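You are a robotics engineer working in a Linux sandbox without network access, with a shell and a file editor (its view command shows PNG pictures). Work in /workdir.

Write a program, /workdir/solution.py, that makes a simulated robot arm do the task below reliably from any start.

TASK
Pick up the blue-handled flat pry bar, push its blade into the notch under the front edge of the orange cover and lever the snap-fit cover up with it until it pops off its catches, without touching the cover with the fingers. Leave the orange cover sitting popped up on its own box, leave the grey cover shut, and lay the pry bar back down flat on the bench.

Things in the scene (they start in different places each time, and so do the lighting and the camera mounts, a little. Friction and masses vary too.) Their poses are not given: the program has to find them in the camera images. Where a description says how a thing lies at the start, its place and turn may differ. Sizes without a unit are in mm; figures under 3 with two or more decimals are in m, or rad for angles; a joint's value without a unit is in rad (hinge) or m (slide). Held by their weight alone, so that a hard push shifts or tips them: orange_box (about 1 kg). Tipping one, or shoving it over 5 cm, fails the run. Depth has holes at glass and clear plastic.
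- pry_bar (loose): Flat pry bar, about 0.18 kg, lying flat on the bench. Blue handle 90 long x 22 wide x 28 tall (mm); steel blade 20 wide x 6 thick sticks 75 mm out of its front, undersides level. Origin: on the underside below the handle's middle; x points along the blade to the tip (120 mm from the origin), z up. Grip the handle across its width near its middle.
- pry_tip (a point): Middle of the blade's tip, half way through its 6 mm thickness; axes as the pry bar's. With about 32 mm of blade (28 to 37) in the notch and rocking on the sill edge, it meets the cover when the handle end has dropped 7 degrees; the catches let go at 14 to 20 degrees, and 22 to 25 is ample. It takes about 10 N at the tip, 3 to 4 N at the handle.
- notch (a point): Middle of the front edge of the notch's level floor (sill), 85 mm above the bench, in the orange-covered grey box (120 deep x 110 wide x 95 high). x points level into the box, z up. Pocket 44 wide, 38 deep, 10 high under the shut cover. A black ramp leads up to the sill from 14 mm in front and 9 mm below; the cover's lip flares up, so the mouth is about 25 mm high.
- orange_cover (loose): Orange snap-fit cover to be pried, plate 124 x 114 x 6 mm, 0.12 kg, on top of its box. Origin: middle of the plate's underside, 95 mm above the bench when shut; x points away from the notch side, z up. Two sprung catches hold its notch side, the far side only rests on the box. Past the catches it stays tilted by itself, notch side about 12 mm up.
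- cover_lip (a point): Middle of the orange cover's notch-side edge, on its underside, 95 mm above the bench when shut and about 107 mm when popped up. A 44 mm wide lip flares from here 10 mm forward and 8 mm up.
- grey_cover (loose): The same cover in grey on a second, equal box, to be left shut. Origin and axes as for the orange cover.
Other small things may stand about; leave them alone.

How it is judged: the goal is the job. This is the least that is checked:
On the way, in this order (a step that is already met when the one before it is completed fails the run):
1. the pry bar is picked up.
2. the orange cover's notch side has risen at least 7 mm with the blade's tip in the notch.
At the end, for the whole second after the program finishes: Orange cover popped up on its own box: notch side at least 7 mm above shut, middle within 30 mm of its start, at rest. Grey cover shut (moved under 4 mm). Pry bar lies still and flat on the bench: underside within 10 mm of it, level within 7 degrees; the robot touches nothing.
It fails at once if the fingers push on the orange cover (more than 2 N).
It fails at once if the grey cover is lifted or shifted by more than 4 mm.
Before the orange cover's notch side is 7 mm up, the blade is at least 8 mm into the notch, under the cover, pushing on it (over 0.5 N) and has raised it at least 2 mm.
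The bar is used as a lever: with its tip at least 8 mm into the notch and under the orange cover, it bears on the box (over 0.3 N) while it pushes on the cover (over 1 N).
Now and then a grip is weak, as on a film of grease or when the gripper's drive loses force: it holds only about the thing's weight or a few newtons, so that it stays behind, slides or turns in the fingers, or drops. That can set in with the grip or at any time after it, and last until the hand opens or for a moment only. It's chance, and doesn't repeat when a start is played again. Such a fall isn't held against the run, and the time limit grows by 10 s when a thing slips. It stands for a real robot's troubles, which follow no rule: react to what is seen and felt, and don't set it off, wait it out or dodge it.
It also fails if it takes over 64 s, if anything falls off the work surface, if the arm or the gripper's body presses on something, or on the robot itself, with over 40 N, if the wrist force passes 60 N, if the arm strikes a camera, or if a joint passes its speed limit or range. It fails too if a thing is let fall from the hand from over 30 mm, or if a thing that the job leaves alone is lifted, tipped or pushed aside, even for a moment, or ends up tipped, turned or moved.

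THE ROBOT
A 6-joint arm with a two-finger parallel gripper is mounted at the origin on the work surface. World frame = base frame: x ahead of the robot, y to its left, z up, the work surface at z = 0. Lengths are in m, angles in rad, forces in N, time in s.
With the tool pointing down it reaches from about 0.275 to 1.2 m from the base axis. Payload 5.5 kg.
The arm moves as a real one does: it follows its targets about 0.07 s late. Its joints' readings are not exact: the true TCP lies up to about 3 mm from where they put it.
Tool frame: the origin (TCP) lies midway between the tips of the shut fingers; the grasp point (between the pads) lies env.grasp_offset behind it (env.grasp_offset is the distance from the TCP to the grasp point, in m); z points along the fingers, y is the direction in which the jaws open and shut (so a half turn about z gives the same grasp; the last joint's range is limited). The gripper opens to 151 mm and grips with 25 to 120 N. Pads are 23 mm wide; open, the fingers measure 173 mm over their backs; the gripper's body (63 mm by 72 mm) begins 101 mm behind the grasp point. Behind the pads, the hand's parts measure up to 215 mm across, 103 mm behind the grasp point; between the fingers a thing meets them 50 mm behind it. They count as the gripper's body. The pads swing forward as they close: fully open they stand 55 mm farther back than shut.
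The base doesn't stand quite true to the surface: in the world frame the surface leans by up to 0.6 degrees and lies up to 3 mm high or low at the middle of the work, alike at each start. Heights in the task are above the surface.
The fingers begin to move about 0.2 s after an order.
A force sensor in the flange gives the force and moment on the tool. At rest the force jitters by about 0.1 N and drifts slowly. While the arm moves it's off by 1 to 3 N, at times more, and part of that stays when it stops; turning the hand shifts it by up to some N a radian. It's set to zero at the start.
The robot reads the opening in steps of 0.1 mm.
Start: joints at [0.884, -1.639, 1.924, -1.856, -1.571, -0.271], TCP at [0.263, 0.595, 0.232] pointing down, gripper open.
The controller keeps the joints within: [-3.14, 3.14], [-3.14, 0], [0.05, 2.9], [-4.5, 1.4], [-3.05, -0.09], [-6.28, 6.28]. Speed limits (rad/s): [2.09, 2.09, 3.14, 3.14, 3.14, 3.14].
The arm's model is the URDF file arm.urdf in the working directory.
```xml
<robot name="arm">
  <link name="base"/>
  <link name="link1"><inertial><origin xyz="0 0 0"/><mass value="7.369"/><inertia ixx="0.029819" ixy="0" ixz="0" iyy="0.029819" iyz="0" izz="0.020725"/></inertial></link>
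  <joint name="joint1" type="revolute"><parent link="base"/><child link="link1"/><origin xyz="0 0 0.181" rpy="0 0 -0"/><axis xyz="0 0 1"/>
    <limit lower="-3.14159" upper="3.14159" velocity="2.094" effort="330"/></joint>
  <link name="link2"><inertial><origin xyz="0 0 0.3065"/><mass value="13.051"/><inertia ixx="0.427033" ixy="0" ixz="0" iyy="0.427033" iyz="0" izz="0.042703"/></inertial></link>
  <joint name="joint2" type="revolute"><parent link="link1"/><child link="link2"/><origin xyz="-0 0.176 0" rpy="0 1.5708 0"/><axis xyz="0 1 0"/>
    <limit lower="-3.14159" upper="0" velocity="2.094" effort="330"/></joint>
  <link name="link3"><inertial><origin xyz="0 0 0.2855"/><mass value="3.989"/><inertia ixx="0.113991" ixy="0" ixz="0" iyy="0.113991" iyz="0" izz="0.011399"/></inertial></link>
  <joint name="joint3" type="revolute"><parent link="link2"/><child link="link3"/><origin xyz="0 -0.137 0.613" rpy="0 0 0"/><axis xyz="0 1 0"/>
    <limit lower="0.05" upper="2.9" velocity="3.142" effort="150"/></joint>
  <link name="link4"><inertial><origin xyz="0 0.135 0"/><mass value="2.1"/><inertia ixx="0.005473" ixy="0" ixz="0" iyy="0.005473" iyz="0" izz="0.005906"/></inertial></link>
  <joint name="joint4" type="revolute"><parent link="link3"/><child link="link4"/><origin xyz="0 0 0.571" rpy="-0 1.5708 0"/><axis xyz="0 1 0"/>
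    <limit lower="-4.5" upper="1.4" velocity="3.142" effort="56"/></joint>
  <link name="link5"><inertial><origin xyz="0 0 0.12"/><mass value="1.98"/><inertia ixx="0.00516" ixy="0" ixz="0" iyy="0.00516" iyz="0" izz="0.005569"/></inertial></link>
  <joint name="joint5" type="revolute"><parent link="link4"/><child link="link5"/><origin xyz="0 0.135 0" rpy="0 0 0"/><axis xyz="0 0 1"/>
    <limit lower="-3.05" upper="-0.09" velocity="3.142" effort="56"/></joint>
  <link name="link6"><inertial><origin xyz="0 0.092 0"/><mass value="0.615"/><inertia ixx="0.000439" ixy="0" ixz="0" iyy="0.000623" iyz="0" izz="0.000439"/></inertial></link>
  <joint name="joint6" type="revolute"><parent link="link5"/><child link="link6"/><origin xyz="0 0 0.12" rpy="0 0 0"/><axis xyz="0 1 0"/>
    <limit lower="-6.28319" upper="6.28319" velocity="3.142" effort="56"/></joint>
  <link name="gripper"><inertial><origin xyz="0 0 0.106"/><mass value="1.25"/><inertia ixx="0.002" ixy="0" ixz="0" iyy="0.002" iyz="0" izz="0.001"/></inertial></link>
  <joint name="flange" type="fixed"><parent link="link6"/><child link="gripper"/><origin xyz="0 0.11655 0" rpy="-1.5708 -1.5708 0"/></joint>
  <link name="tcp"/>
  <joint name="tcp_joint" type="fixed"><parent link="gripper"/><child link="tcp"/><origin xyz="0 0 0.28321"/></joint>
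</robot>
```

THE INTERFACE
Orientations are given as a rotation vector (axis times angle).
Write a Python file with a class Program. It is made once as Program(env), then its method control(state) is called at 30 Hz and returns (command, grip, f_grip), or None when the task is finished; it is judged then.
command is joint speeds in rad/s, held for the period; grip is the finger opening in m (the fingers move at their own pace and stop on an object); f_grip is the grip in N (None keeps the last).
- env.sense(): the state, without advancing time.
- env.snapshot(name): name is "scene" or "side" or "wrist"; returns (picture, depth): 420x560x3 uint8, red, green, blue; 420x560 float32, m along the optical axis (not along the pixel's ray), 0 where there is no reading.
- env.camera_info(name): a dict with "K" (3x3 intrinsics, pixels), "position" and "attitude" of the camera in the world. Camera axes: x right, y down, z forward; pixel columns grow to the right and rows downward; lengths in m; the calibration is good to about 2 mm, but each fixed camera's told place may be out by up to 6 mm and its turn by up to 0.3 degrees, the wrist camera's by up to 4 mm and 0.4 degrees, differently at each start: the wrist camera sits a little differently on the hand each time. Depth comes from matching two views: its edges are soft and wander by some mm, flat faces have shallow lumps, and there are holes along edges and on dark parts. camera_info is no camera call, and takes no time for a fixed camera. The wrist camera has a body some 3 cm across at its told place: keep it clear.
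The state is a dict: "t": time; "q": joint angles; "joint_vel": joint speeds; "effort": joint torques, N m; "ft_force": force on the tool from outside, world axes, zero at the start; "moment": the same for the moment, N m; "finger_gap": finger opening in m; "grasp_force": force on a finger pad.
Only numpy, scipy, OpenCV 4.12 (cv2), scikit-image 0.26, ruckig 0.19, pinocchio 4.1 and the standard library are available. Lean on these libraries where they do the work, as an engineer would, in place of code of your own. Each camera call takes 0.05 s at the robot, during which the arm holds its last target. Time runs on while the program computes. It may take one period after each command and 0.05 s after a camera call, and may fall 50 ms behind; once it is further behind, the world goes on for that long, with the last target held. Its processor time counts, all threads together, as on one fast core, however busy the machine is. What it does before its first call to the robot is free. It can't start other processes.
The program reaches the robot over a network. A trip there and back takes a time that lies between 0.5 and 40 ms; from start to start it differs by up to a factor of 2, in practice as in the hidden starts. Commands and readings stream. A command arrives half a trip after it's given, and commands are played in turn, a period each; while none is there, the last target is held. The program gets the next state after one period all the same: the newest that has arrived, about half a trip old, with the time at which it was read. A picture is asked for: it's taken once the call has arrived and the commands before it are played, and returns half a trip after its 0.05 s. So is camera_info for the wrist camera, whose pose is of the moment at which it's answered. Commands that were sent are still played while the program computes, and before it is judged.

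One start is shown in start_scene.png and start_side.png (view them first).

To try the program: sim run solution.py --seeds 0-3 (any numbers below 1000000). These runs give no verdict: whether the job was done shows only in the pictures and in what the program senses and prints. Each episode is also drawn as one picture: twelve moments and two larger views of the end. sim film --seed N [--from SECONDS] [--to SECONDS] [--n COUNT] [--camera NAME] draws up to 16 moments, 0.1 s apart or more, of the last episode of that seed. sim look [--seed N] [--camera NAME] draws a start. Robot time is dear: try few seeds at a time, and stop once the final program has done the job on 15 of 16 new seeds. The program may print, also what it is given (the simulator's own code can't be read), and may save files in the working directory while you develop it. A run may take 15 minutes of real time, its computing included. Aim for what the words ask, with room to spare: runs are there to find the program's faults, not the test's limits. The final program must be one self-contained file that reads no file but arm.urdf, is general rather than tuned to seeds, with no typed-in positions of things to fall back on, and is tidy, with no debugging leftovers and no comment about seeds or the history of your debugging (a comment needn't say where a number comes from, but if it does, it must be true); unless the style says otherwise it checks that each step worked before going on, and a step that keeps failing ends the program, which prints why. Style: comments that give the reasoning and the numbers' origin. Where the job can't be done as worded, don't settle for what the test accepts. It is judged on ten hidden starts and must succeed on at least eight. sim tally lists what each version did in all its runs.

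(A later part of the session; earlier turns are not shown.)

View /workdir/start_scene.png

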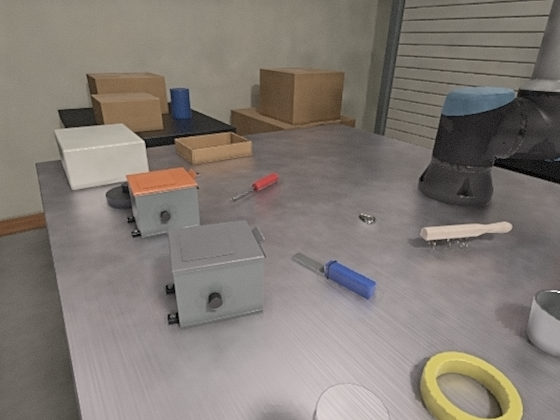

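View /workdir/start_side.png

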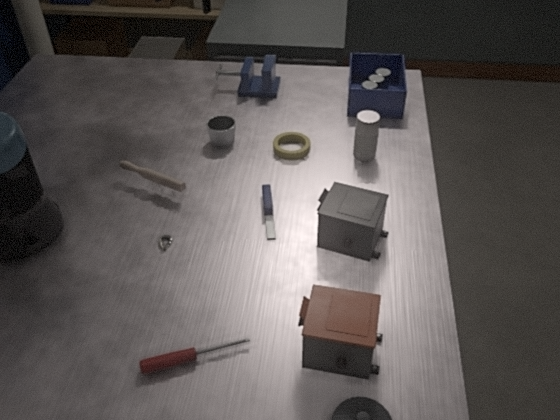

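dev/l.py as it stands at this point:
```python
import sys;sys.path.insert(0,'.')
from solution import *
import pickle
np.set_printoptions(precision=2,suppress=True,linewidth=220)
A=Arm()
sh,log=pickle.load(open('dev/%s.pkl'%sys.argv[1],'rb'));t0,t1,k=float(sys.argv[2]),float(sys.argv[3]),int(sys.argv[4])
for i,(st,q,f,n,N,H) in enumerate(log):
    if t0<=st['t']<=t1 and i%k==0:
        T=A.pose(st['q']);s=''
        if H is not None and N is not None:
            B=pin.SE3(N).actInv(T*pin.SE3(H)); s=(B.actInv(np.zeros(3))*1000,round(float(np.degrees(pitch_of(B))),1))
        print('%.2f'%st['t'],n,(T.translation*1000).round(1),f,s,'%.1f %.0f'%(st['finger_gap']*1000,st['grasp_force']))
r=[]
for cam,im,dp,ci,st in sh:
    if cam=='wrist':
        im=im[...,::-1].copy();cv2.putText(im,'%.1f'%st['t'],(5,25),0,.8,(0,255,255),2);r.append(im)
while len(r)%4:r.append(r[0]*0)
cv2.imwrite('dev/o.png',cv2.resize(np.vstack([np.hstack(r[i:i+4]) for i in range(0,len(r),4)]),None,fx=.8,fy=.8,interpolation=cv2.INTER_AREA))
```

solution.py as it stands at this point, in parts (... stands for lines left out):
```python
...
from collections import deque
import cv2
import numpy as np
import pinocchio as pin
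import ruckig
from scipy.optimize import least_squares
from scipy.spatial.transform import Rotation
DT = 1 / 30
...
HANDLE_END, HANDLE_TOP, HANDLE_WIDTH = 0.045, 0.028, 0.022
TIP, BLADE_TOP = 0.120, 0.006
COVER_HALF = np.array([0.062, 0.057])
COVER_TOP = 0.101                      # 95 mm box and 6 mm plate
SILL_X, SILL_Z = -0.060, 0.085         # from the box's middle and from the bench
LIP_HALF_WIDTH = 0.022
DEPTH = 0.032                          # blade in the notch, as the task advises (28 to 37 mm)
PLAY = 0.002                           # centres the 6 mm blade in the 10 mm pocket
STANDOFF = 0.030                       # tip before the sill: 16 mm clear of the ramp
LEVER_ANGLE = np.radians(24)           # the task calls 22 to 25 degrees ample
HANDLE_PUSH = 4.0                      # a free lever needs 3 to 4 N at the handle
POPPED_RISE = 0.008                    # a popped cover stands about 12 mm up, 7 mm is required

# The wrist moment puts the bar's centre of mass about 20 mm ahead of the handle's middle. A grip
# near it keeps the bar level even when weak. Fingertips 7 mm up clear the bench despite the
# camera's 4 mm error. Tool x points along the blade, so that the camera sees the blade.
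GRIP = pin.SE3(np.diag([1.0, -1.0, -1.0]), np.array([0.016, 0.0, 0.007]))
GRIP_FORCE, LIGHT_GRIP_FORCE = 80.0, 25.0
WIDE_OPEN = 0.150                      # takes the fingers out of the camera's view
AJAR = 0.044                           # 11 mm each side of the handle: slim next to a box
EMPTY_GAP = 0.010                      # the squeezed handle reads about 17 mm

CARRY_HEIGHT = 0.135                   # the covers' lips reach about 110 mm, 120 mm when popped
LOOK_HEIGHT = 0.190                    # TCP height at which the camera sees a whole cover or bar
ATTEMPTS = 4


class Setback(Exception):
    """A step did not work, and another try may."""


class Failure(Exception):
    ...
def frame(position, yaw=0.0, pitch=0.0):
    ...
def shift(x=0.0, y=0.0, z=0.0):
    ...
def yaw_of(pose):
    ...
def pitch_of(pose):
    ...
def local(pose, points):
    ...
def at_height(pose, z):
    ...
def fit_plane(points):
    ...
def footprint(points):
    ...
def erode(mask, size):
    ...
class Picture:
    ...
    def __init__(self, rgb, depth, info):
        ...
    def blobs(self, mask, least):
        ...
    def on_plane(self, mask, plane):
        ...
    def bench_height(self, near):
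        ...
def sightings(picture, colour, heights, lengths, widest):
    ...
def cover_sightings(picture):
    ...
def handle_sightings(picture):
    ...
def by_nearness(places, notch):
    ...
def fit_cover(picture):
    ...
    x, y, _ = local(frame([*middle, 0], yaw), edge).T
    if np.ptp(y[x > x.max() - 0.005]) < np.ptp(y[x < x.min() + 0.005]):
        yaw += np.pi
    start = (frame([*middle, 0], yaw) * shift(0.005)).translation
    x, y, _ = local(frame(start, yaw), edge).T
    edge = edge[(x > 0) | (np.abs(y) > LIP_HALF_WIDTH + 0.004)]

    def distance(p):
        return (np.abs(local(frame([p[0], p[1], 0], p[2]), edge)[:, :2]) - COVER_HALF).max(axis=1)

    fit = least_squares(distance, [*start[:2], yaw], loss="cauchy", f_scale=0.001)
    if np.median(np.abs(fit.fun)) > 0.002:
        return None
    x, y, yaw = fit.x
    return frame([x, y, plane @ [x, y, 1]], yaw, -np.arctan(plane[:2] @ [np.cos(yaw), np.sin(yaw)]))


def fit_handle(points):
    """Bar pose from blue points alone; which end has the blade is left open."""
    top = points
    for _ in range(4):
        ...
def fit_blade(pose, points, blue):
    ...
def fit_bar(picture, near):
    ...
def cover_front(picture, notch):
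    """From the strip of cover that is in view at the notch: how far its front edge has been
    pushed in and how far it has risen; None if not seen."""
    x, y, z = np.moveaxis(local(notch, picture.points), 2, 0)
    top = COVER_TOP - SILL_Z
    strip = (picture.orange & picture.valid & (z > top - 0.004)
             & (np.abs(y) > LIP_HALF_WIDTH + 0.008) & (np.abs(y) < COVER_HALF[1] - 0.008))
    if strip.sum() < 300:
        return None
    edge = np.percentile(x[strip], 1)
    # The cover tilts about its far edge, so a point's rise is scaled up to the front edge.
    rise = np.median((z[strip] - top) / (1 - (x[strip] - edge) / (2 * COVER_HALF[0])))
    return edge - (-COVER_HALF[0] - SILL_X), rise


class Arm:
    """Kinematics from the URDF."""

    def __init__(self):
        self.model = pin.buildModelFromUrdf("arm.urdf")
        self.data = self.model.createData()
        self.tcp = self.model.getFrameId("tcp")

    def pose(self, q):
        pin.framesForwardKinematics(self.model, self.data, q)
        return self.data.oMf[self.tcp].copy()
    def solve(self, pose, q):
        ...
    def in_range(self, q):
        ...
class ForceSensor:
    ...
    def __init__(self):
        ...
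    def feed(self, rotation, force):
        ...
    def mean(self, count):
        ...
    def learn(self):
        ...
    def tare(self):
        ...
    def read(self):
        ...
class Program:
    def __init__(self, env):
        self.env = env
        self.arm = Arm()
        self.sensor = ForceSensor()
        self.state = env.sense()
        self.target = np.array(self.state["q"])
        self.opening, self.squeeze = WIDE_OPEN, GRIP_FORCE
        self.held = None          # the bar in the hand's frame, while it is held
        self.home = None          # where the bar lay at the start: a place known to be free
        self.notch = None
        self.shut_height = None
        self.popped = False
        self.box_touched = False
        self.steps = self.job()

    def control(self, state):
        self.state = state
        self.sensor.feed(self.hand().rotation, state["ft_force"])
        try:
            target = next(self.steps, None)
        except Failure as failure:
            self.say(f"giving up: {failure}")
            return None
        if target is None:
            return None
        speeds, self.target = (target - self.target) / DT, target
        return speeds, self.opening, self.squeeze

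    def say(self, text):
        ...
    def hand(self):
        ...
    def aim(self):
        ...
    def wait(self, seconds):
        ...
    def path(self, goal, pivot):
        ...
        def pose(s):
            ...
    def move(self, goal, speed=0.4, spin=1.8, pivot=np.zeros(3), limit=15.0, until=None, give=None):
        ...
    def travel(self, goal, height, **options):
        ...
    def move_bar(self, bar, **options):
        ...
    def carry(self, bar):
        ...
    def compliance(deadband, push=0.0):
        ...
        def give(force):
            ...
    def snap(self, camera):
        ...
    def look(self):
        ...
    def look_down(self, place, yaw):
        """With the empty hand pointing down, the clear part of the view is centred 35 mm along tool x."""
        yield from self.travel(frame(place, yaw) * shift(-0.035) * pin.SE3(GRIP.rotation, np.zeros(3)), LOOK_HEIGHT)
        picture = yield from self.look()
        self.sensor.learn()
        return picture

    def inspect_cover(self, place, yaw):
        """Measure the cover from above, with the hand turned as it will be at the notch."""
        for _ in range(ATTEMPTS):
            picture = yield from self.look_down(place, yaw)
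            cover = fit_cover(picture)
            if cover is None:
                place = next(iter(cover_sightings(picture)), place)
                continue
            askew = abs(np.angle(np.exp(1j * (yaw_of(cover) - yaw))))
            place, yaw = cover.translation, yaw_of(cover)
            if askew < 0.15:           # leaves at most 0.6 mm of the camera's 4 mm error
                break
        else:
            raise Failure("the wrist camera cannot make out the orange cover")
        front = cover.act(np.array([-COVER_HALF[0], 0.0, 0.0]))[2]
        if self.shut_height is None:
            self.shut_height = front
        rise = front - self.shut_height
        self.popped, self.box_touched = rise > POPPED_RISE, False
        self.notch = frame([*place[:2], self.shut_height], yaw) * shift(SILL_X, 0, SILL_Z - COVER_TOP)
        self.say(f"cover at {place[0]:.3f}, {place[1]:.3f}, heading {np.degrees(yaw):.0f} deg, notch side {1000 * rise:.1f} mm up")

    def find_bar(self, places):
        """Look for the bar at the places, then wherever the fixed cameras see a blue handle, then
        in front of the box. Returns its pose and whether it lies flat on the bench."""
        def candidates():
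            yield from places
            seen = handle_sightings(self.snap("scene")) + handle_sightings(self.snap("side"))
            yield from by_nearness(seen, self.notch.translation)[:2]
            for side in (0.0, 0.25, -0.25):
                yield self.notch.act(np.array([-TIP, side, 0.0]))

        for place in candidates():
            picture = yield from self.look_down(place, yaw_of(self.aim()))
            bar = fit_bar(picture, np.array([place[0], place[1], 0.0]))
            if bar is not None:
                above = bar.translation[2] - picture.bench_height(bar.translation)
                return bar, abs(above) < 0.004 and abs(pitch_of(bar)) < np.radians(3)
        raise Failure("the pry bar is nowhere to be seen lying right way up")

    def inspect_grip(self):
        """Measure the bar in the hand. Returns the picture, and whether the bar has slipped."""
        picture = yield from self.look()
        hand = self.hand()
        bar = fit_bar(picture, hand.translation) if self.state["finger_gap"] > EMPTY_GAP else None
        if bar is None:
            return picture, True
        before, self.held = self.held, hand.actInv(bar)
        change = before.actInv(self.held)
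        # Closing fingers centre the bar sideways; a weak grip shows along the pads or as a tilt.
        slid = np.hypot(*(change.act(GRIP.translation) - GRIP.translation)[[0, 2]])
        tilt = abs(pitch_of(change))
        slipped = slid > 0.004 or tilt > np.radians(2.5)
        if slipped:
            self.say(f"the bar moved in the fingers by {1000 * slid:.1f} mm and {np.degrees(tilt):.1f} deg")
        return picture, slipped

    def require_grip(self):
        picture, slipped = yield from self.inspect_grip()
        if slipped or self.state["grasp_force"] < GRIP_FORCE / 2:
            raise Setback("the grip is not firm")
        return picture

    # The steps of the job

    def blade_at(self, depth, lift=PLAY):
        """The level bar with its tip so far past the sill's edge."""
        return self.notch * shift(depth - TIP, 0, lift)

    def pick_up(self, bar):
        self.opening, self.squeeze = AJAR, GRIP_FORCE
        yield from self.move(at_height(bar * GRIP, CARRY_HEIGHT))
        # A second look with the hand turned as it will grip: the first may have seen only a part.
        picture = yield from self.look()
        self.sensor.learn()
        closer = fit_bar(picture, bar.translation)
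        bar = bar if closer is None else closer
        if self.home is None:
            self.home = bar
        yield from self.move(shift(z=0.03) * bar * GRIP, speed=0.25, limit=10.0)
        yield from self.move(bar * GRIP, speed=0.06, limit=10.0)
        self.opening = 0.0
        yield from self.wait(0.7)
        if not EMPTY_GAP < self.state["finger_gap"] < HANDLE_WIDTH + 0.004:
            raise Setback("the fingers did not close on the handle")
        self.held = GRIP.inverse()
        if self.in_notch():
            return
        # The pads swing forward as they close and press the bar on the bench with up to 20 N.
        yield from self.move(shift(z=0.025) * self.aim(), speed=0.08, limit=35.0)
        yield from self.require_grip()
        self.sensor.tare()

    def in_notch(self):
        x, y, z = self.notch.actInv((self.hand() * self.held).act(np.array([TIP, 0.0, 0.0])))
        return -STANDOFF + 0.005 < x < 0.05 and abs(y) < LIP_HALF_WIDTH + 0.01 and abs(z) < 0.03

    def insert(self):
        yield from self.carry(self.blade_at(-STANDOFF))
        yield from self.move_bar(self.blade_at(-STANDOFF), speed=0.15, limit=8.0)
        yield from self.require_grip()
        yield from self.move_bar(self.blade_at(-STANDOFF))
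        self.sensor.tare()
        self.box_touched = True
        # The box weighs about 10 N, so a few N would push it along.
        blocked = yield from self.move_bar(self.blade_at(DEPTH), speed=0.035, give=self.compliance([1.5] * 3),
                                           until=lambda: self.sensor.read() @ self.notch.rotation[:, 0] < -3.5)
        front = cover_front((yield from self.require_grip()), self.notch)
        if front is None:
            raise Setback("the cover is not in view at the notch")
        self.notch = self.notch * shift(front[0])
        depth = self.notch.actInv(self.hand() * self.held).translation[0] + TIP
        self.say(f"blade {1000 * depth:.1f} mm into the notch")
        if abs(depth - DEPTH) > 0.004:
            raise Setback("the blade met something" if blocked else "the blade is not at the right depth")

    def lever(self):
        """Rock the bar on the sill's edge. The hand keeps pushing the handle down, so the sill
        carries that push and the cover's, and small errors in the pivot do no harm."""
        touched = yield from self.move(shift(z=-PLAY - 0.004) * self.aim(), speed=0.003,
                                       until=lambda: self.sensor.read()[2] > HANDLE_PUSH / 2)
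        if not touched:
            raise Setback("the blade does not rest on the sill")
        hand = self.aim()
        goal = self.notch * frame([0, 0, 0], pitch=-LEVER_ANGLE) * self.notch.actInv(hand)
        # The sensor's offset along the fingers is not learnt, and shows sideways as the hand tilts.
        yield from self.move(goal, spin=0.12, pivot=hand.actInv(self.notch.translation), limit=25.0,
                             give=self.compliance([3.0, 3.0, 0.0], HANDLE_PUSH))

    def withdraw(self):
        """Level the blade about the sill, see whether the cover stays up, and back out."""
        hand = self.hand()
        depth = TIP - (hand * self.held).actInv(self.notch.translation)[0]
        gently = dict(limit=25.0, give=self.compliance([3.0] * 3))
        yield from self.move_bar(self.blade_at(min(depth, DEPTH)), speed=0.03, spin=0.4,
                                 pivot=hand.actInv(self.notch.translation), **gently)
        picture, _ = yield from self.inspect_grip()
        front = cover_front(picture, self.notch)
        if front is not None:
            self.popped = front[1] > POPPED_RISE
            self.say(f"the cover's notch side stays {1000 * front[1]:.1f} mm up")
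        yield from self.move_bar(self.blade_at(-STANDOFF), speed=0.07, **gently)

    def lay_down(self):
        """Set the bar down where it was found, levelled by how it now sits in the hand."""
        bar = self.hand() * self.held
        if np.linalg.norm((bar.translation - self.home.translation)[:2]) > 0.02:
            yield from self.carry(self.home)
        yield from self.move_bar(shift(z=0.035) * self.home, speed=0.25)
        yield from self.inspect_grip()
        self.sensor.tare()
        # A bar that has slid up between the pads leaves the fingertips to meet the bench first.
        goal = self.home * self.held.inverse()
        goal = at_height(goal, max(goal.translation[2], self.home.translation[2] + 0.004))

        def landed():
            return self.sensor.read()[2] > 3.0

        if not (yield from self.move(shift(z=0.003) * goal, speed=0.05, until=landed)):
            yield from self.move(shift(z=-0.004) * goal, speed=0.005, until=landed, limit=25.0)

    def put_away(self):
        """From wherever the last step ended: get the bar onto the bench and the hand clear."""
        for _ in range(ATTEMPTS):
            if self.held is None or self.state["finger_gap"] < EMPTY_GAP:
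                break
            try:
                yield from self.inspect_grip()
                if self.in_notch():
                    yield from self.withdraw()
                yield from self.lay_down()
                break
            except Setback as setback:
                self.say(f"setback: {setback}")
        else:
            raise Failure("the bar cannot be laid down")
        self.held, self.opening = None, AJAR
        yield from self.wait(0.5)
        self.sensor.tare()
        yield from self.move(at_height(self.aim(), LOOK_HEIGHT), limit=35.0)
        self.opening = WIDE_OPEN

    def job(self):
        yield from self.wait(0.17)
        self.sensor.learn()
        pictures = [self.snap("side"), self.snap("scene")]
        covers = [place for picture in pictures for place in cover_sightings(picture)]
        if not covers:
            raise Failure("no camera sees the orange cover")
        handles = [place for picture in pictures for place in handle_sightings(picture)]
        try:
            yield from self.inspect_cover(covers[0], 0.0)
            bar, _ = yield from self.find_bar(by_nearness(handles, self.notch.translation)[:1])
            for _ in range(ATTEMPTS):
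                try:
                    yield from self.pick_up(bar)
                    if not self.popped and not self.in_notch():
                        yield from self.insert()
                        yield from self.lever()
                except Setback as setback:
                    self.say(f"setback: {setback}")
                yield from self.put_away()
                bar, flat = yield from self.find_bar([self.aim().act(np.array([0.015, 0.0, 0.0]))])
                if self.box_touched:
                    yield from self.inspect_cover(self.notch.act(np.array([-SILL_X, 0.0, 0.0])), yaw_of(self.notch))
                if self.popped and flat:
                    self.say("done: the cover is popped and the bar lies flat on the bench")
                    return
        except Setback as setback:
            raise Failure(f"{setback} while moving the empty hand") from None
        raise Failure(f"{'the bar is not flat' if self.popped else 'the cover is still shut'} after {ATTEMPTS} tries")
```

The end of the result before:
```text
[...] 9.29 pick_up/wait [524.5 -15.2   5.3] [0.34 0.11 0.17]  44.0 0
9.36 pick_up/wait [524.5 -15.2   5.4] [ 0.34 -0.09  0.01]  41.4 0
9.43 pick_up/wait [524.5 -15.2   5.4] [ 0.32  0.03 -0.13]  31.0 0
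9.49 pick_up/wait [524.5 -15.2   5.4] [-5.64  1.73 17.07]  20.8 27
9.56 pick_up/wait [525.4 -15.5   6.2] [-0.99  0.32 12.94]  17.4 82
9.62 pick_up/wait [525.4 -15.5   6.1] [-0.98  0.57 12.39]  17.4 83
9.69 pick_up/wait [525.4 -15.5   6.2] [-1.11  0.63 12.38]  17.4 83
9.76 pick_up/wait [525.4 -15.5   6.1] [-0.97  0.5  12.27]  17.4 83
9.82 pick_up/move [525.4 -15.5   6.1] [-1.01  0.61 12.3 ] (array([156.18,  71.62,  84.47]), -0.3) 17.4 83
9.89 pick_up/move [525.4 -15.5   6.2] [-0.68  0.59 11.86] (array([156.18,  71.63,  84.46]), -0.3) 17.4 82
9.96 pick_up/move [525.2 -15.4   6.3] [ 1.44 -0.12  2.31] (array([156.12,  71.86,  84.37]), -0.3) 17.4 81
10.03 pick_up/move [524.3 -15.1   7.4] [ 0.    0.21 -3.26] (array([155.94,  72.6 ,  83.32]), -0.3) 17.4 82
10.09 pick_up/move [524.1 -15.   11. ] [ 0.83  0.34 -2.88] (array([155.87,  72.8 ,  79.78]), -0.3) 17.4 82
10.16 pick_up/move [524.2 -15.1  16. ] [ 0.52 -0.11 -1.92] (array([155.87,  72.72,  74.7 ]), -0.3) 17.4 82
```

```bash
cd /workdir; python3 - <<'E'
s=open('solution.py').read()
def sub(a,b,new):
    global s
    i=s.index(a);j=s.index(b,i) if b else len(s);s=s[:i]+new+s[j:]
def rep(a,b):
    global s
    assert a in s,a;s=s.replace(a,b)
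sub("    x, y, z = np.moveaxis","class Arm:",'''    top = COVER_TOP - SILL_Z

    def beside_lip(points):
        y = np.abs(local(notch, points)[..., 1])
        return (y > LIP_HALF_WIDTH + 0.008) & (y < COVER_HALF[1] - 0.008)

    # The fingers mirror the cover's colour, so the cover is also told by its height and size.
    x, _, z = np.moveaxis(local(notch, picture.points), 2, 0)
    blobs = picture.blobs(picture.orange & picture.valid & (np.abs(z - top - 0.010) < 0.016) & (x > -0.025), 2500)
    if not blobs:
        return None
    face = erode(blobs[0], 5) & beside_lip(picture.points)
    if face.sum() < 300:
        return None
    plane = fit_plane(picture.points[face])
    points = picture.on_plane(picture.orange & ~erode(~blobs[0], 11), plane)
    edge = np.percentile(local(notch, points[beside_lip(points)])[:, 0], 0.5)
    x, y, _ = notch.act(np.array([edge, 0.0, 0.0]))
    return edge - (-COVER_HALF[0] - SILL_X), plane @ [x, y, 1] - notch.translation[2] - top


''')
rep("GRIP_FORCE, LIGHT_GRIP_FORCE = 80.0, 25.0","GRIP_FORCE = 80.0\nFIRM_FORCE = 0.8 * GRIP_FORCE          # a sound grip reads a little over the ordered force")
rep("self.opening, self.squeeze = WIDE_OPEN, GRIP_FORCE","self.opening = WIDE_OPEN")
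rep("self.opening, self.squeeze\n","self.opening, GRIP_FORCE\n")
rep("ATTEMPTS = 4\n","HOVER = 0.125                          # TCP above the bar: all of it shows between the fingers\nATTEMPTS = 4\nLATE = 58.0                            # of the 64 s allowed, the rest is too short for one more look\n")
rep("        self.box_touched = False\n        self.steps","        self.cover_unsure = False  # the cover or its box may not be as last measured\n        self.steps")
rep("self.popped, self.box_touched","self.popped, self.cover_unsure")
sub("    def find_bar(","    def inspect_grip(",'''    def find_bar(self, places):
        """Look for the bar at the places, then wherever the fixed cameras see a blue handle, then
        in front of the box."""
        def candidates():
            yield from places
            seen = handle_sightings(self.snap("scene")) + handle_sightings(self.snap("side"))
            yield from by_nearness(seen, self.notch.translation)[:2]
            for side in (0.0, 0.25, -0.25):
                yield self.notch.act(np.array([-TIP, side, 0.0]))

        for place in candidates():
            picture = yield from self.look_down(place, yaw_of(self.aim()))
            if self.note_bar(picture, place):
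                return
        raise Failure("the pry bar is nowhere to be seen lying right way up")

    def note_bar(self, picture, near):
        bar = fit_bar(picture, near)
        if bar is not None:
            above = bar.translation[2] - picture.bench_height(bar.translation)
            self.bar, self.flat = bar, abs(above) < 0.004 and abs(pitch_of(bar)) < np.radians(3)
        return bar is not None

''')
rep("        self.home = None  ","        self.bar = None           # the loose bar as last seen\n        self.flat = False         # whether it then lay flat on the bench\n        self.home = None  ")
rep('''        if slipped or self.state["grasp_force"] < GRIP_FORCE / 2:
            raise Setback("the grip is not firm")''','''        if slipped or self.state["grasp_force"] < FIRM_FORCE:
            raise Setback(f"the grip is not firm (pad force {self.state['grasp_force']:.0f} N)")''')
rep('''        yield from self.travel(frame(place, yaw) * shift(-0.035)''','''        self.opening = WIDE_OPEN
        yield from self.travel(frame(place, yaw) * shift(-0.035)''')
sub("    def pick_up(",None,'''    def in_notch(self):
        x, y, z = self.notch.actInv((self.hand() * self.held).act(np.array([TIP, 0.0, 0.0])))
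        return -STANDOFF + 0.005 < x < -2 * SILL_X and abs(y) < COVER_HALF[1] and -0.03 < z < 0.025

    def depth(self):
        """Length of blade past the sill's edge."""
        return TIP - (self.hand() * self.held).actInv(self.notch.translation)[0]

    def pick_up(self):
        self.opening = AJAR
        above = shift(z=HOVER) * self.bar * GRIP
        offset = self.aim().actInv(above)
        if np.linalg.norm(offset.translation) > 0.02 or np.linalg.norm(pin.log3(offset.rotation)) > 0.1:
            # A closer look with the hand turned as it will grip: the first may have seen only a part.
            yield from self.move(above)
            self.note_bar((yield from self.look()), self.bar.translation)
            self.sensor.learn()
        if self.home is None:
            self.home = self.bar
        yield from self.move(shift(z=0.028) * self.bar * GRIP, speed=0.25, limit=10.0)
        yield from self.move(self.bar * GRIP, speed=0.06, limit=10.0)
        self.opening = 0.0
        yield from self.wait(0.6)
        if not EMPTY_GAP < self.state["finger_gap"] < HANDLE_WIDTH + 0.004:
            raise Setback("the fingers did not close on the handle")
        self.held = GRIP.inverse()
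        if not self.in_notch():
            # The pads swing forward as they close and press the bar on the bench with up to 20 N.
            yield from self.move(shift(z=0.02) * self.aim(), speed=0.08, limit=35.0)
        yield from self.require_grip()
        self.sensor.tare()

    def insert(self):
        if self.in_notch():
            yield from self.level_blade()
        else:
            yield from self.carry(self.blade_at(-STANDOFF))
            yield from self.move_bar(self.blade_at(-STANDOFF), speed=0.15, limit=8.0)
            yield from self.require_grip()
            yield from self.move_bar(self.blade_at(-STANDOFF))
        self.sensor.tare()
        self.cover_unsure = True
        # The box weighs about 10 N, so a few N would push it along.
        blocked = yield from self.move_bar(self.blade_at(DEPTH), speed=0.04, give=self.compliance([1.5] * 3),
                                           until=lambda: self.sensor.read() @ self.notch.rotation[:, 0] < -3.5)
        if blocked and self.depth() < DEPTH - 0.003:
            raise Setback("the blade met something on its way in")
        # The pocket leaves the blade 2 mm above the sill; 3 mm more allow for the camera's errors.
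        seated = yield from self.move(shift(z=-PLAY - 0.003) * self.aim(), speed=0.003,
                                      until=lambda: self.sensor.read()[2] > HANDLE_PUSH / 2)
        front = cover_front((yield from self.require_grip()), self.notch)
        if front is None or not seated:
            raise Setback("the blade does not rest on the sill")
        self.notch = self.notch * shift(front[0])
        self.say(f"blade on the sill, {1000 * self.depth():.1f} mm into the notch")
        if abs(self.depth() - DEPTH) > 0.004:
            raise Setback("the blade is not at the right depth")

    def lever(self):
        """Rock the bar on the sill's edge. The hand keeps pushing the handle down, so the sill
        carries that push and the cover's, and small errors in the pivot do no harm."""
        pushes = deque([HANDLE_PUSH], maxlen=15)

        def push_lost():
            """Half a second without resistance: the handle is sliding through the fingers."""
            pushes.append(self.sensor.read()[2])
            return max(pushes) < HANDLE_PUSH / 3

        hand = self.aim()
        goal = self.notch * frame([0, 0, 0], pitch=-LEVER_ANGLE) * self.notch.actInv(hand)
        # The sensor's offset along the fingers is not learnt and shows sideways as the hand tilts,
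        # hence the wide horizontal deadband.
        if (yield from self.move(goal, spin=0.15, pivot=hand.actInv(self.notch.translation), limit=25.0,
                                 until=push_lost, give=self.compliance([3.0, 3.0, 0.0], HANDLE_PUSH))):
            raise Setback("the handle gives no resistance")

    def level_blade(self):
        """Rock back about the sill's edge until the blade is free in the pocket."""
        yield from self.move_bar(self.blade_at(min(self.depth(), DEPTH)), speed=0.03, spin=0.45, limit=30.0,
                                 pivot=self.hand().actInv(self.notch.translation), give=self.compliance([3.0] * 3))

    def withdraw(self):
        """Take the load off the cover, see whether it stays up, and back out."""
        if self.depth() > 0:
            yield from self.level_blade()
            picture, _ = yield from self.inspect_grip()
            front = cover_front(picture, self.notch)
            if front is not None:
                self.popped = front[1] > POPPED_RISE
                self.cover_unsure = self.popped or abs(front[0]) > 0.003 or self.depth() < DEPTH - 0.004
                self.say(f"the cover's notch side stays {1000 * front[1]:.1f} mm up")
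        back = -(self.depth() + STANDOFF) * self.notch.rotation[:, 0]
        yield from self.move(shift(*back) * self.aim(), speed=0.08, limit=25.0, give=self.compliance([3.0] * 3))

    def lay_down(self):
        """Set the bar down where it was found, levelled by how it now sits in the hand."""
        bar = self.hand() * self.held
        if np.linalg.norm((bar.translation - self.home.translation)[:2]) > 0.02:
            yield from self.carry(self.home)
            yield from self.move_bar(shift(z=0.025) * self.home, speed=0.25)
            yield from self.inspect_grip()
        self.sensor.tare()
        # A bar that has slid up between the pads leaves the fingertips to meet the bench first.
        goal = self.home * self.held.inverse()
        goal = at_height(goal, max(goal.translation[2], self.home.translation[2] + 0.004))

        def landed():
            return self.sensor.read()[2] > 3.0

        if not (yield from self.move(shift(z=0.002) * goal, speed=0.05, until=landed, limit=25.0)):
            yield from self.move(shift(z=-0.004) * goal, speed=0.005, until=landed, limit=25.0)

    def put_away(self):
        """From wherever the last step ended: get the bar onto the bench and the hand clear, and
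        see how the bar lies."""
        for _ in range(ATTEMPTS):
            if self.held is None or self.state["finger_gap"] < EMPTY_GAP:
                self.cover_unsure |= self.aim().translation[2] > 0.04      # a falling bar may hit the box
                break
            try:
                yield from self.inspect_grip()
                if self.in_notch():
                    yield from self.withdraw()
                yield from self.lay_down()
                break
            except Setback as setback:
                self.say(f"setback: {setback}")
        else:
            raise Failure("the bar cannot be laid down")
        self.held, self.opening = None, AJAR
        yield from self.wait(0.45)
        self.sensor.tare()
        below = self.aim().translation
        yield from self.move(at_height(self.aim(), min(below[2] + HOVER, LOOK_HEIGHT + 0.02)), limit=35.0)
        if not self.note_bar((yield from self.look()), below):
            yield from self.find_bar([below])

    def survey(self):
        yield from self.wait(0.17)
        self.sensor.learn()
        pictures = [self.snap("side"), self.snap("scene")]
        covers = [place for picture in pictures for place in cover_sightings(picture)]
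        if not covers:
            raise Failure("no camera sees the orange cover")
        yield from self.inspect_cover(covers[0], 0.0)
        handles = [place for picture in pictures for place in handle_sightings(picture)]
        yield from self.find_bar(by_nearness(handles, self.notch.translation)[:1])

    def job(self):
        try:
            yield from self.survey()
            for _ in range(ATTEMPTS):
                try:
                    yield from self.pick_up()
                    if not self.popped:
                        yield from self.insert()
                        yield from self.lever()
                except Setback as setback:
                    self.say(f"setback: {setback}")
                yield from self.put_away()
                if self.cover_unsure and not (self.popped and self.state["t"] > LATE):
                    yield from self.inspect_cover(self.notch.act(np.array([-SILL_X, 0.0, 0.0])), yaw_of(self.notch))
                if self.popped and self.flat:
                    self.say("done: the cover is popped and the bar lies flat on the bench")
                    return
        except Setback as setback:
            raise Failure(f"{setback} while moving the empty hand") from None
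        raise Failure(f"{'the bar is not flat' if self.popped else 'the cover is still shut'} after {ATTEMPTS} tries")
''')
open('solution.py','w').write(s)
E
cat > dev/t3.py <<'E'
import sys;sys.path.insert(0,'.')
from solution import *
import pickle
for k in sys.argv[1:]:
    sh,log=pickle.load(open('dev/%s.pkl'%k,'rb'))
    N=pin.SE3([l[4] for l in log if l[4] is not None and 'pick_up' in l[3]][0])
    for cam,im,dp,ci,st in sh:
        if cam=='wrist':
            r=cover_front(Picture(im,dp,ci),N);print(round(st['t'],1),r and np.round(np.array(r)*1000,1))
E
python3 dev/t3.py r_1799214008721 r_1799213999573 | grep -v None
cat solution.py dev/rec.txt > dev/rec.py; sim run dev/rec.py --seeds 1-4
```

```text
2.7 [2.5 0.1]
14.2 [ 1.1 -0.8]
20.5 [-0.6 14.8]
22.5 [ 5.3 11.2]
32.3 [ 6.3 11.7]
3.1 [3.4 0.2]
4.0 [2.2 0.2]
5.2 [ 1.4 -0.1]
7.5 [7.7 1.8]
10.7 [16.7  0.2]
16.9 [ 1.5 -0.9]
17.3 [ 1.5 -0.9]
20.8 [17.6 11.2]
25.0 [24.6 12.6]
27.2 [ 5.3 11.1]
28.0 [ 5.8 11.7]
seed 1: ran (40.17 s, 0.52 s of it while the program computed)
  peaks (forces smoothed over 0.04 s; joint_speed as a share of its limit): {'wrist_N': 23.52, 'joint_speed': 0.71}
  printed:
      4.0 s  cover at 0.564, -0.155, heading 16 deg, notch side 0.0 mm up
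     10.5 s  setback: the grip is not firm (pad force 0 N)
     23.1 s  blade on the sill, 30.8 mm into the notch
     28.2 s  the cover's notch side stays 11.1 mm up
     38.8 s  cover at 0.565, -0.154, heading 16 deg, notch side 12.1 mm up
     38.8 s  done: the cover is popped and the bar lies flat on the bench
    r_1799214235487
seed 2: ran (31.42 s, 0.57 s of it while the program computed)
  peaks (forces smoothed over 0.04 s; joint_speed as a share of its limit): {'wrist_N': 16.67, 'joint_speed': 0.75}
  printed:
      2.4 s  cover at 0.694, 0.230, heading -6 deg, notch side 0.0 mm up
     15.3 s  blade on the sill, 32.6 mm into the notch
     20.4 s  the cover's notch side stays 11.6 mm up
     30.1 s  cover at 0.697, 0.230, heading -6 deg, notch side 11.9 mm up
     30.1 s  done: the cover is popped and the bar lies flat on the bench
    r_1799214211404
seed 3: ran (34.13 s, 0.54 s of it while the program computed)
  peaks (forces smoothed over 0.04 s; joint_speed as a share of its limit): {'wrist_N': 19.94, 'joint_speed': 0.56}
  printed:
      3.4 s  cover at 0.718, -0.231, heading 6 deg, notch side 0.0 mm up
     17.3 s  blade on the sill, 31.3 mm into the notch
     22.4 s  the cover's notch side stays 10.9 mm up
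     32.8 s  cover at 0.719, -0.230, heading 7 deg, notch side 12.2 mm up
     32.8 s  done: the cover is popped and the bar lies flat on the bench
    r_1799214213121
seed 4: ran (34.41 s, 0.56 s of it while the program computed)
  peaks (forces smoothed over 0.04 s; joint_speed as a share of its limit): {'wrist_N': 17.56, 'joint_speed': 0.64}
  printed:
      2.7 s  cover at 0.709, 0.094, heading -6 deg, notch side 0.0 mm up
     16.9 s  blade on the sill, 30.9 mm into the notch
     22.0 s  the cover's notch side stays 10.3 mm up
     33.0 s  cover at 0.710, 0.094, heading -6 deg, notch side 12.0 mm up
     33.0 s  done: the cover is popped and the bar lies flat on the bench
    r_1799214213516
seed 1 drawn, picture: /workdir/pics/film_22_1.png
seed 2 drawn, picture: /workdir/pics/film_22_2.png
seed 3 drawn, picture: /workdir/pics/film_22_3.png
seed 4 drawn, picture: /workdir/pics/film_22_4.png
4 run
```

```bash
cd /workdir; python3 dev/l.py r_1799214235487 9.2 12.5 2 | cut -c1-200; cat > dev/t4.py <<'E'
import sys;sys.path.insert(0,'.')
from solution import *
import pickle,glob
for k in sorted(glob.glob('dev/r_*.pkl')):
    sh,log=pickle.load(open(k,'rb'))
    for cam,im,dp,ci,st in sh[2:3]:
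        p=Picture(im,dp,ci);c=fit_cover(p);b=p.blobs(p.orange,8000)[0]
        e=local(c,p.on_plane(b&~erode(b,3),np.array([0,0,c.translation[2]])))*1000;x,y,_=e.T
        print(k,np.round([np.median(x[(x>55)&(abs(y)<45)]),np.median(x[(x<-52)&(abs(y)<50)&(abs(y)>28)]),np.median(x[(x<-62)&(abs(y)<15)]),np.median(y[(y>50)&(abs(x)<45)]),np.median(y[(y<-50)&(abs(x)<45)]),np.median(y[(y>15)&(x<-64)&(x>-68)]),np.median(y[(y<-15)&(x<-64)&(x>-68)]),(c.translation[2]-p.bench_height(c.translation))*1000],1))
    for i,(st,q,f,n,N,H) in enumerate(log):
        if n.startswith('lever') and i%10==0: print(f.round(1),end='')
    print()
E
python3 dev/t4.py
```

View /workdir/pics/film_22_3.png

```text
9.22 pick_up/wait [524.4 -15.2   5.3] [ 0.65 -0.09 -0.05]  44.0 0
9.29 pick_up/wait [524.4 -15.3   5.4] [ 0.38  0.17 -0.01]  44.0 0
9.36 pick_up/wait [524.4 -15.3   5.4] [ 0.39 -0.03 -0.15]  36.4 0
9.43 pick_up/wait [524.4 -15.2   5.4] [-0.02  0.34 -0.39]  25.8 0
9.49 pick_up/wait [525.2 -15.6   6. ] [-5.94  1.73 24.  ]  17.5 81
9.56 pick_up/wait [525.3 -15.6   6.2] [-0.7   0.07 11.89]  17.4 83
9.62 pick_up/wait [525.3 -15.6   6.2] [-0.67  0.22 12.09]  17.4 83
9.69 pick_up/move [525.3 -15.6   6.1] [0.5  0.09 9.61] (array([156.09,  71.6 ,  84.54]), -0.3) 17.4 82
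9.76 pick_up/move [524.7 -15.4   5.6] [ 0.58 -0.13 -0.36] (array([155.96,  72.19,  85.08]), -0.3) 20.9 21
9.82 pick_up/move [524.4 -15.3   5.8] [ 0.44 -0.1  -1.27] (array([155.89,  72.42,  84.96]), -0.3) 21.0 19
9.89 pick_up/move [524.1 -15.2   7.3] [ 0.21 -0.03 -2.84] (array([155.81,  72.7 ,  83.49]), -0.3) 21.0 19
9.96 pick_up/move [524.  -15.1  10.9] [-0.08 -0.01 -3.18] (array([155.77,  72.77,  79.82]), -0.3) 21.0 17
10.03 pick_up/move [524.1 -15.2  16. ] [ 0.24  0.08 -2.61] (array([155.78,  72.67,  74.75]), -0.3) 21.0 15
10.09 pick_up/move [524.3 -15.2  20.9] [ 0.89  0.42 -1.41] (array([155.81,  72.5 ,  69.83]), -0.3) 21.0 12
10.16 pick_up/move [524.5 -15.3  24.2] [ 0.45  0.01 -0.48] (array([155.84,  72.33,  66.56]), -0.3) 20.3 16
10.22 pick_up/require_grip/inspect_grip/look/wait [525.3 -15.6  25.9] [ 3.17 -1.7  13.36] (array([155.98,  71.65,  64.78]), -0.3) 11.3 19
10.29 pick_up/require_grip/inspect_grip/look/wait [526.3 -16.1  26.9] [ 4.93 -2.28  5.66] (array([156.15,  70.63,  63.7 ]), -0.2) 0.3 0
10.36 pick_up/require_grip/inspect_grip/look/wait [524.7 -15.4  25.7] [ 0.15  0.14 -0.71] (array([155.85,  72.16,  65.02]), -0.3) 0.0 0
10.43 pick_up/require_grip/inspect_grip/look/wait [524.4 -15.3  25.4] [ 0.44  0.16 -0.33] (array([155.81,  72.4 ,  65.29]), -0.3) 0.0 0
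10.49 put_away/wait [524.4 -15.3  25.4] [ 0.45  0.19 -0.27]  -0.0 0
10.62 put_away/wait [524.4 -15.3  25.4] [ 0.52  0.15 -0.21]  -0.0 0
10.69 put_away/wait [524.4 -15.3  25.4] [ 0.61  0.22 -0.05]  -0.0 0
10.76 put_away/wait [524.4 -15.3  25.4] [ 0.49  0.07 -0.31]  -0.0 0
10.82 put_away/wait [524.5 -15.3  25.4] [ 1.21 -0.35  0.13]  7.6 0
10.89 put_away/wait [524.5 -15.3  25.4] [0.93 0.15 0.1 ]  18.3 0
10.96 put_away/wait [524.4 -15.3  25.4] [ 0.76  0.25 -0.19]  28.9 0
11.03 put_away/move [524.4 -15.3  25.4] [ 0.09 -0.04 -0.09]  39.7 0
11.09 put_away/move [524.4 -15.3  25.4] [-0.07 -0.15 -0.17]  44.0 0
11.16 put_away/move [524.3 -15.2  26. ] [ 0.12 -0.11 -1.04]  44.0 0
11.22 put_away/move [524.  -15.1  29. ] [-0.5  -0.07 -1.7 ]  44.0 0
11.29 put_away/move [523.9 -15.1  36.3] [-0.22  0.02 -2.27]  44.0 0
11.36 put_away/move [523.8 -15.1  48.1] [-0.11  0.67 -2.45]  44.0 0
11.43 put_away/move [523.9 -15.1  64.3] [-0.11 -0.43 -3.11]  44.0 0
11.49 put_away/move [524.1 -15.2  83.7] [-0.15 -0.37 -1.65]  44.0 0
11.56 put_away/move [524.5 -15.3 103.9] [-0.54 -0.81 -0.37]  44.0 0
11.62 put_away/move [524.8 -15.4 121.9] [-1.19 -0.36  0.9 ]  44.0 0
11.69 put_away/move [525.  -15.4 135.7] [-0.98 -0.6   0.83]  44.0 0
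11.76 put_away/move [525.  -15.4 144.9] [-0.33 -0.43  1.27]  44.0 0
11.82 put_away/move [525.  -15.4 149.6] [-0.5  -0.16  1.1 ]  44.0 0
11.89 put_away/look/wait [524.8 -15.4 150.8] [-0.49 -0.5   0.48]  44.0 0
11.96 put_away/look/wait [524.6 -15.3 150.6] [-0.35 -0.58 -0.3 ]  44.0 0
12.03 put_away/look/wait [524.5 -15.3 150.5] [-0.16 -0.8  -0.49]  44.0 0
12.09 put_away/look/wait [524.4 -15.3 150.4] [-0.29 -0.59 -0.25]  44.0 0
12.22 pick_up/move [524.4 -15.3 150.4] [-0.18 -0.8  -0.4 ]  44.0 0
12.29 pick_up/move [524.3 -15.2 150.3] [-0.12 -0.6   0.02]  44.0 0
12.36 pick_up/move [523.4 -14.5 149.4] [ 0.6  -1.19  0.41]  44.0 0
12.43 pick_up/move [520.3 -12.2 146.2] [ 0.73 -1.31  1.25]  44.0 0
12.49 pick_up/move [515.1  -8.4 141.2] [-0.18 -0.29  1.11]  44.0 0
dev/r_1799213999573.pkl [ 62.  -59.8 -72.2  56.1 -55.7  22.8 -20.5 100.7]

dev/r_1799214008721.pkl [ 61.9 -59.7 -72.3  56.4 -55.6  22.6 -20.3 100.6]
[-0.7  0.5  0.2][-0.7  0.1  0.1][-0.5  0.1  0.3][-0.8 -0.3  0.5][ 0.1 -0.1  0.5][-0.3  0.   0.5][-1.4  0.   3.4][-1.4  0.8  3.7][-0.9  0.   5.2][-1.8 -0.3  4.8][-3.1  0.7  4.9][-2.3  0.5  5.4][-2.9  0.1  5.2][-2.7  0.2  4.1][-2.5 -0.1  4.3][-3.5  0.3  4.4][-3.2  0.4  5. ][-3.1  0.7  4.4]
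dev/r_1799214211404.pkl [ 62.  -60.5 -73.1  56.2 -56.5  22.5 -21.2 101.1]
[-1.2  0.5  3.7][-0.   0.6  3. ][-0.2  0.1  3.1][ 0.5 -0.2  3. ][-0.4 -0.6  3.8][-1.2 -0.1  3.8][-0.5 -0.4  3.2][-0.7  0.1  4. ][-0.8  0.1  3.8][-1.8  0.6  3.5]
dev/r_1799214213121.pkl [ 62.  -59.9 -72.3  56.1 -55.9  22.3 -21.8 100.4]
[-1.2  0.1  3.6][-0.3 -0.1  3.5][-0.6 -0.9  4.1][-1.5 -0.3  4.2][-3.1  0.4  5.8][-3.3 -0.   5.2][-2.1 -0.6  3.8][-3.  -0.4  4.8][-3.5 -0.4  4.5]
dev/r_1799214213516.pkl [ 62.  -59.1 -71.4  56.5 -54.9  22.5 -20.  100. ]
[-0.5 -0.1  3.6][0.9 0.2 3.3][ 0.1 -0.3  3.9][ 0.3 -0.8  4.1][-0.7 -0.6  5.5][-0.7 -0.4  5.5][-0.7 -0.3  4.6][-1.4 -0.1  5.5][-1.9 -0.3  5.6]
dev/r_1799214235487.pkl [ 62.  -59.8 -72.2  56.1 -55.7  22.8 -20.5 100.7]
[-0.8  0.5  3.5][-0.1  0.4  2.3][-0.3  0.6  2.6][-0.5  1.1  3. ][-0.8  1.8  4.4][-0.7  1.1  4.1][-1.8  0.7  3.5][-1.3  0.7  3.7][-2.   0.1  3.9]
```

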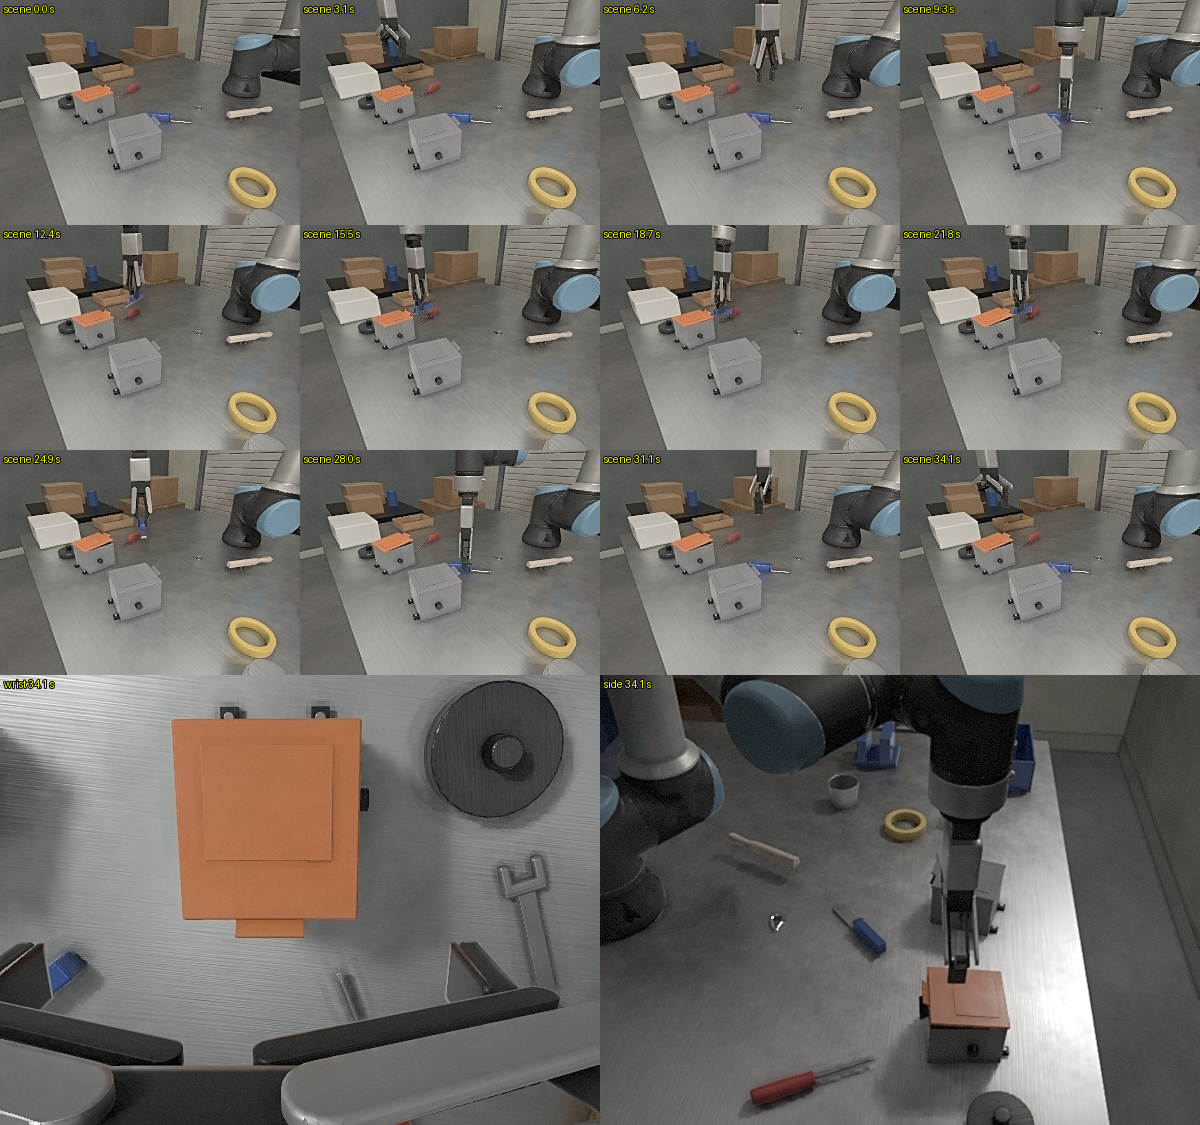

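```bash
cd /workdir; python3 - <<'E'
s=open('solution.py').read()
def rep(a,b):
    global s
    assert a in s,a;s=s.replace(a,b)
rep('''    def distance(p):
        return (np.abs(local(frame([p[0], p[1], 0], p[2]), edge)[:, :2]) - COVER_HALF).max(axis=1)

    fit = least_squares(distance, [*start[:2], yaw], loss="cauchy", f_scale=0.001)
    if np.median(np.abs(fit.fun)) > 0.002:
        return None
    x, y, yaw = fit.x
''','''    def distance(p):
        """To the plate's rim, less a margin: the colour outline lies about 1 mm inside it."""
        return (np.abs(local(frame([p[0], p[1], 0], p[2]), edge)[:, :2]) - COVER_HALF).max(axis=1) + p[3]

    fit = least_squares(distance, [*start[:2], yaw, 0.001], loss="soft_l1", f_scale=0.001)
    x, y, yaw, margin = fit.x
    if np.median(np.abs(fit.fun)) > 0.002 or abs(margin) > 0.003:
        return None
''')
rep('''speed=0.08, limit=35.0)
        yield from self.require_grip()''','''speed=0.08, limit=35.0, until=self.grip_weak)
        yield from self.require_grip()''')
rep('''if slipped or self.state["grasp_force"] < FIRM_FORCE:''','''if slipped or self.grip_weak():''')
rep('''    def require_grip(self):''','''    def grip_weak(self):
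        return self.state["grasp_force"] < FIRM_FORCE

    def require_grip(self):''')
open('solution.py','w').write(s)
E
python3 dev/t4.py | grep pkl
cat > dev/inj.txt <<'E'

_Rec = Program
class Program(_Rec):
    n=0; fired=0
    def control(s, st):
        r=_Rec.control(s,st)
        if PHASE in '/'.join(s.names): s.n+=1
        if r and s.n>=AFTER and s.fired<12:
            if not s.fired: print('INJECT',st['t'])
            s.fired+=1; return r[0],0.026,r[2]
        return r
E
inj(){ (cat solution.py dev/rec.txt; echo "PHASE='$1';AFTER=$2"; cat dev/inj.txt) > dev/inj_$3.py; sim run dev/inj_$3.py --seeds $3; }
inj insert/carry 45 5; inj lever 15 6; inj withdraw/level 5 7; inj lay_down/carry 25 8
```

```text
dev/r_1799213999573.pkl [ 61.1 -60.6 -73.1  55.8 -56.   22.1 -21.4 100.7]
dev/r_1799214008721.pkl [ 61.1 -60.6 -73.1  56.  -56.   21.8 -21.  100.6]
dev/r_1799214211404.pkl [ 61.4 -61.  -73.6  56.1 -56.5  22.2 -21.4 101.1]
dev/r_1799214213121.pkl [ 61.1 -60.7 -73.2  55.9 -56.1  21.9 -22.2 100.4]
dev/r_1799214213516.pkl [ 60.7 -60.4 -72.7  55.7 -55.7  21.6 -21.  100. ]
dev/r_1799214235487.pkl [ 61.1 -60.6 -73.1  55.8 -56.   22.1 -21.4 100.7]
seed 5: stopped at 28.27 s: the force at the wrist passed 60 N (28.27 s, 0.72 s of it while the program computed)
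  peaks (forces smoothed over 0.04 s; joint_speed as a share of its limit): {'wrist_N': 62.45, 'joint_speed': 0.73}
  printed:
      3.0 s  cover at 0.622, -0.097, heading -1 deg, notch side 0.0 mm up
    INJECT 10.3167
     11.2 s  setback: the bar slid out of the fingers
     14.0 s  cover at 0.622, -0.097, heading -1 deg, notch side -0.0 mm up
     18.4 s  setback: the grip is not firm (pad force 81 N)
seed 5 drawn, picture: /workdir/pics/film_23_5.png
1 run
seed 6: ran (30.99 s, 0.59 s of it while the program computed)
  peaks (forces smoothed over 0.04 s; joint_speed as a share of its limit): {'wrist_N': 19.0, 'joint_speed': 0.71}
  printed:
      2.6 s  cover at 0.585, 0.085, heading 1 deg, notch side 0.0 mm up
     15.2 s  blade on the sill, 31.7 mm into the notch
    INJECT 15.825
     20.4 s  the cover's notch side stays 11.3 mm up
     29.6 s  cover at 0.587, 0.085, heading 1 deg, notch side 12.0 mm up
     29.6 s  done: the cover is popped and the bar lies flat on the bench
    r_1799214344248
seed 6 drawn, picture: /workdir/pics/film_24_6.png
1 run
seed 7: ran (34.06 s, 0.67 s of it while the program computed)
  peaks (forces smoothed over 0.04 s; joint_speed as a share of its limit): {'wrist_N': 20.65, 'joint_speed': 0.54}
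  printed:
      3.2 s  cover at 0.759, -0.094, heading -3 deg, notch side 0.0 mm up
     14.9 s  blade on the sill, 31.2 mm into the notch
    INJECT 18.6167
     19.4 s  setback: the bar slid out of the fingers
     22.1 s  cover at 0.761, -0.094, heading -3 deg, notch side 12.0 mm up
     32.6 s  done: the cover is popped and the bar lies flat on the bench
    r_1799214385421
seed 7 drawn, picture: /workdir/pics/film_25_7.png
1 run
seed 8: ran (34.5 s, 0.57 s of it while the program computed)
  peaks (forces smoothed over 0.04 s; joint_speed as a share of its limit): {'wrist_N': 19.26, 'joint_speed': 0.4}
  printed:
      3.2 s  cover at 0.678, 0.260, heading 11 deg, notch side 0.0 mm up
     15.8 s  blade on the sill, 31.9 mm into the notch
     21.0 s  the cover's notch side stays 11.4 mm up
    INJECT 22.925
     23.8 s  setback: the bar slid out of the fingers
     33.1 s  giving up: the pry bar is nowhere to be seen lying right way up
    r_1799214425050
seed 8 drawn, picture: /workdir/pics/film_26_8.png
1 run
```

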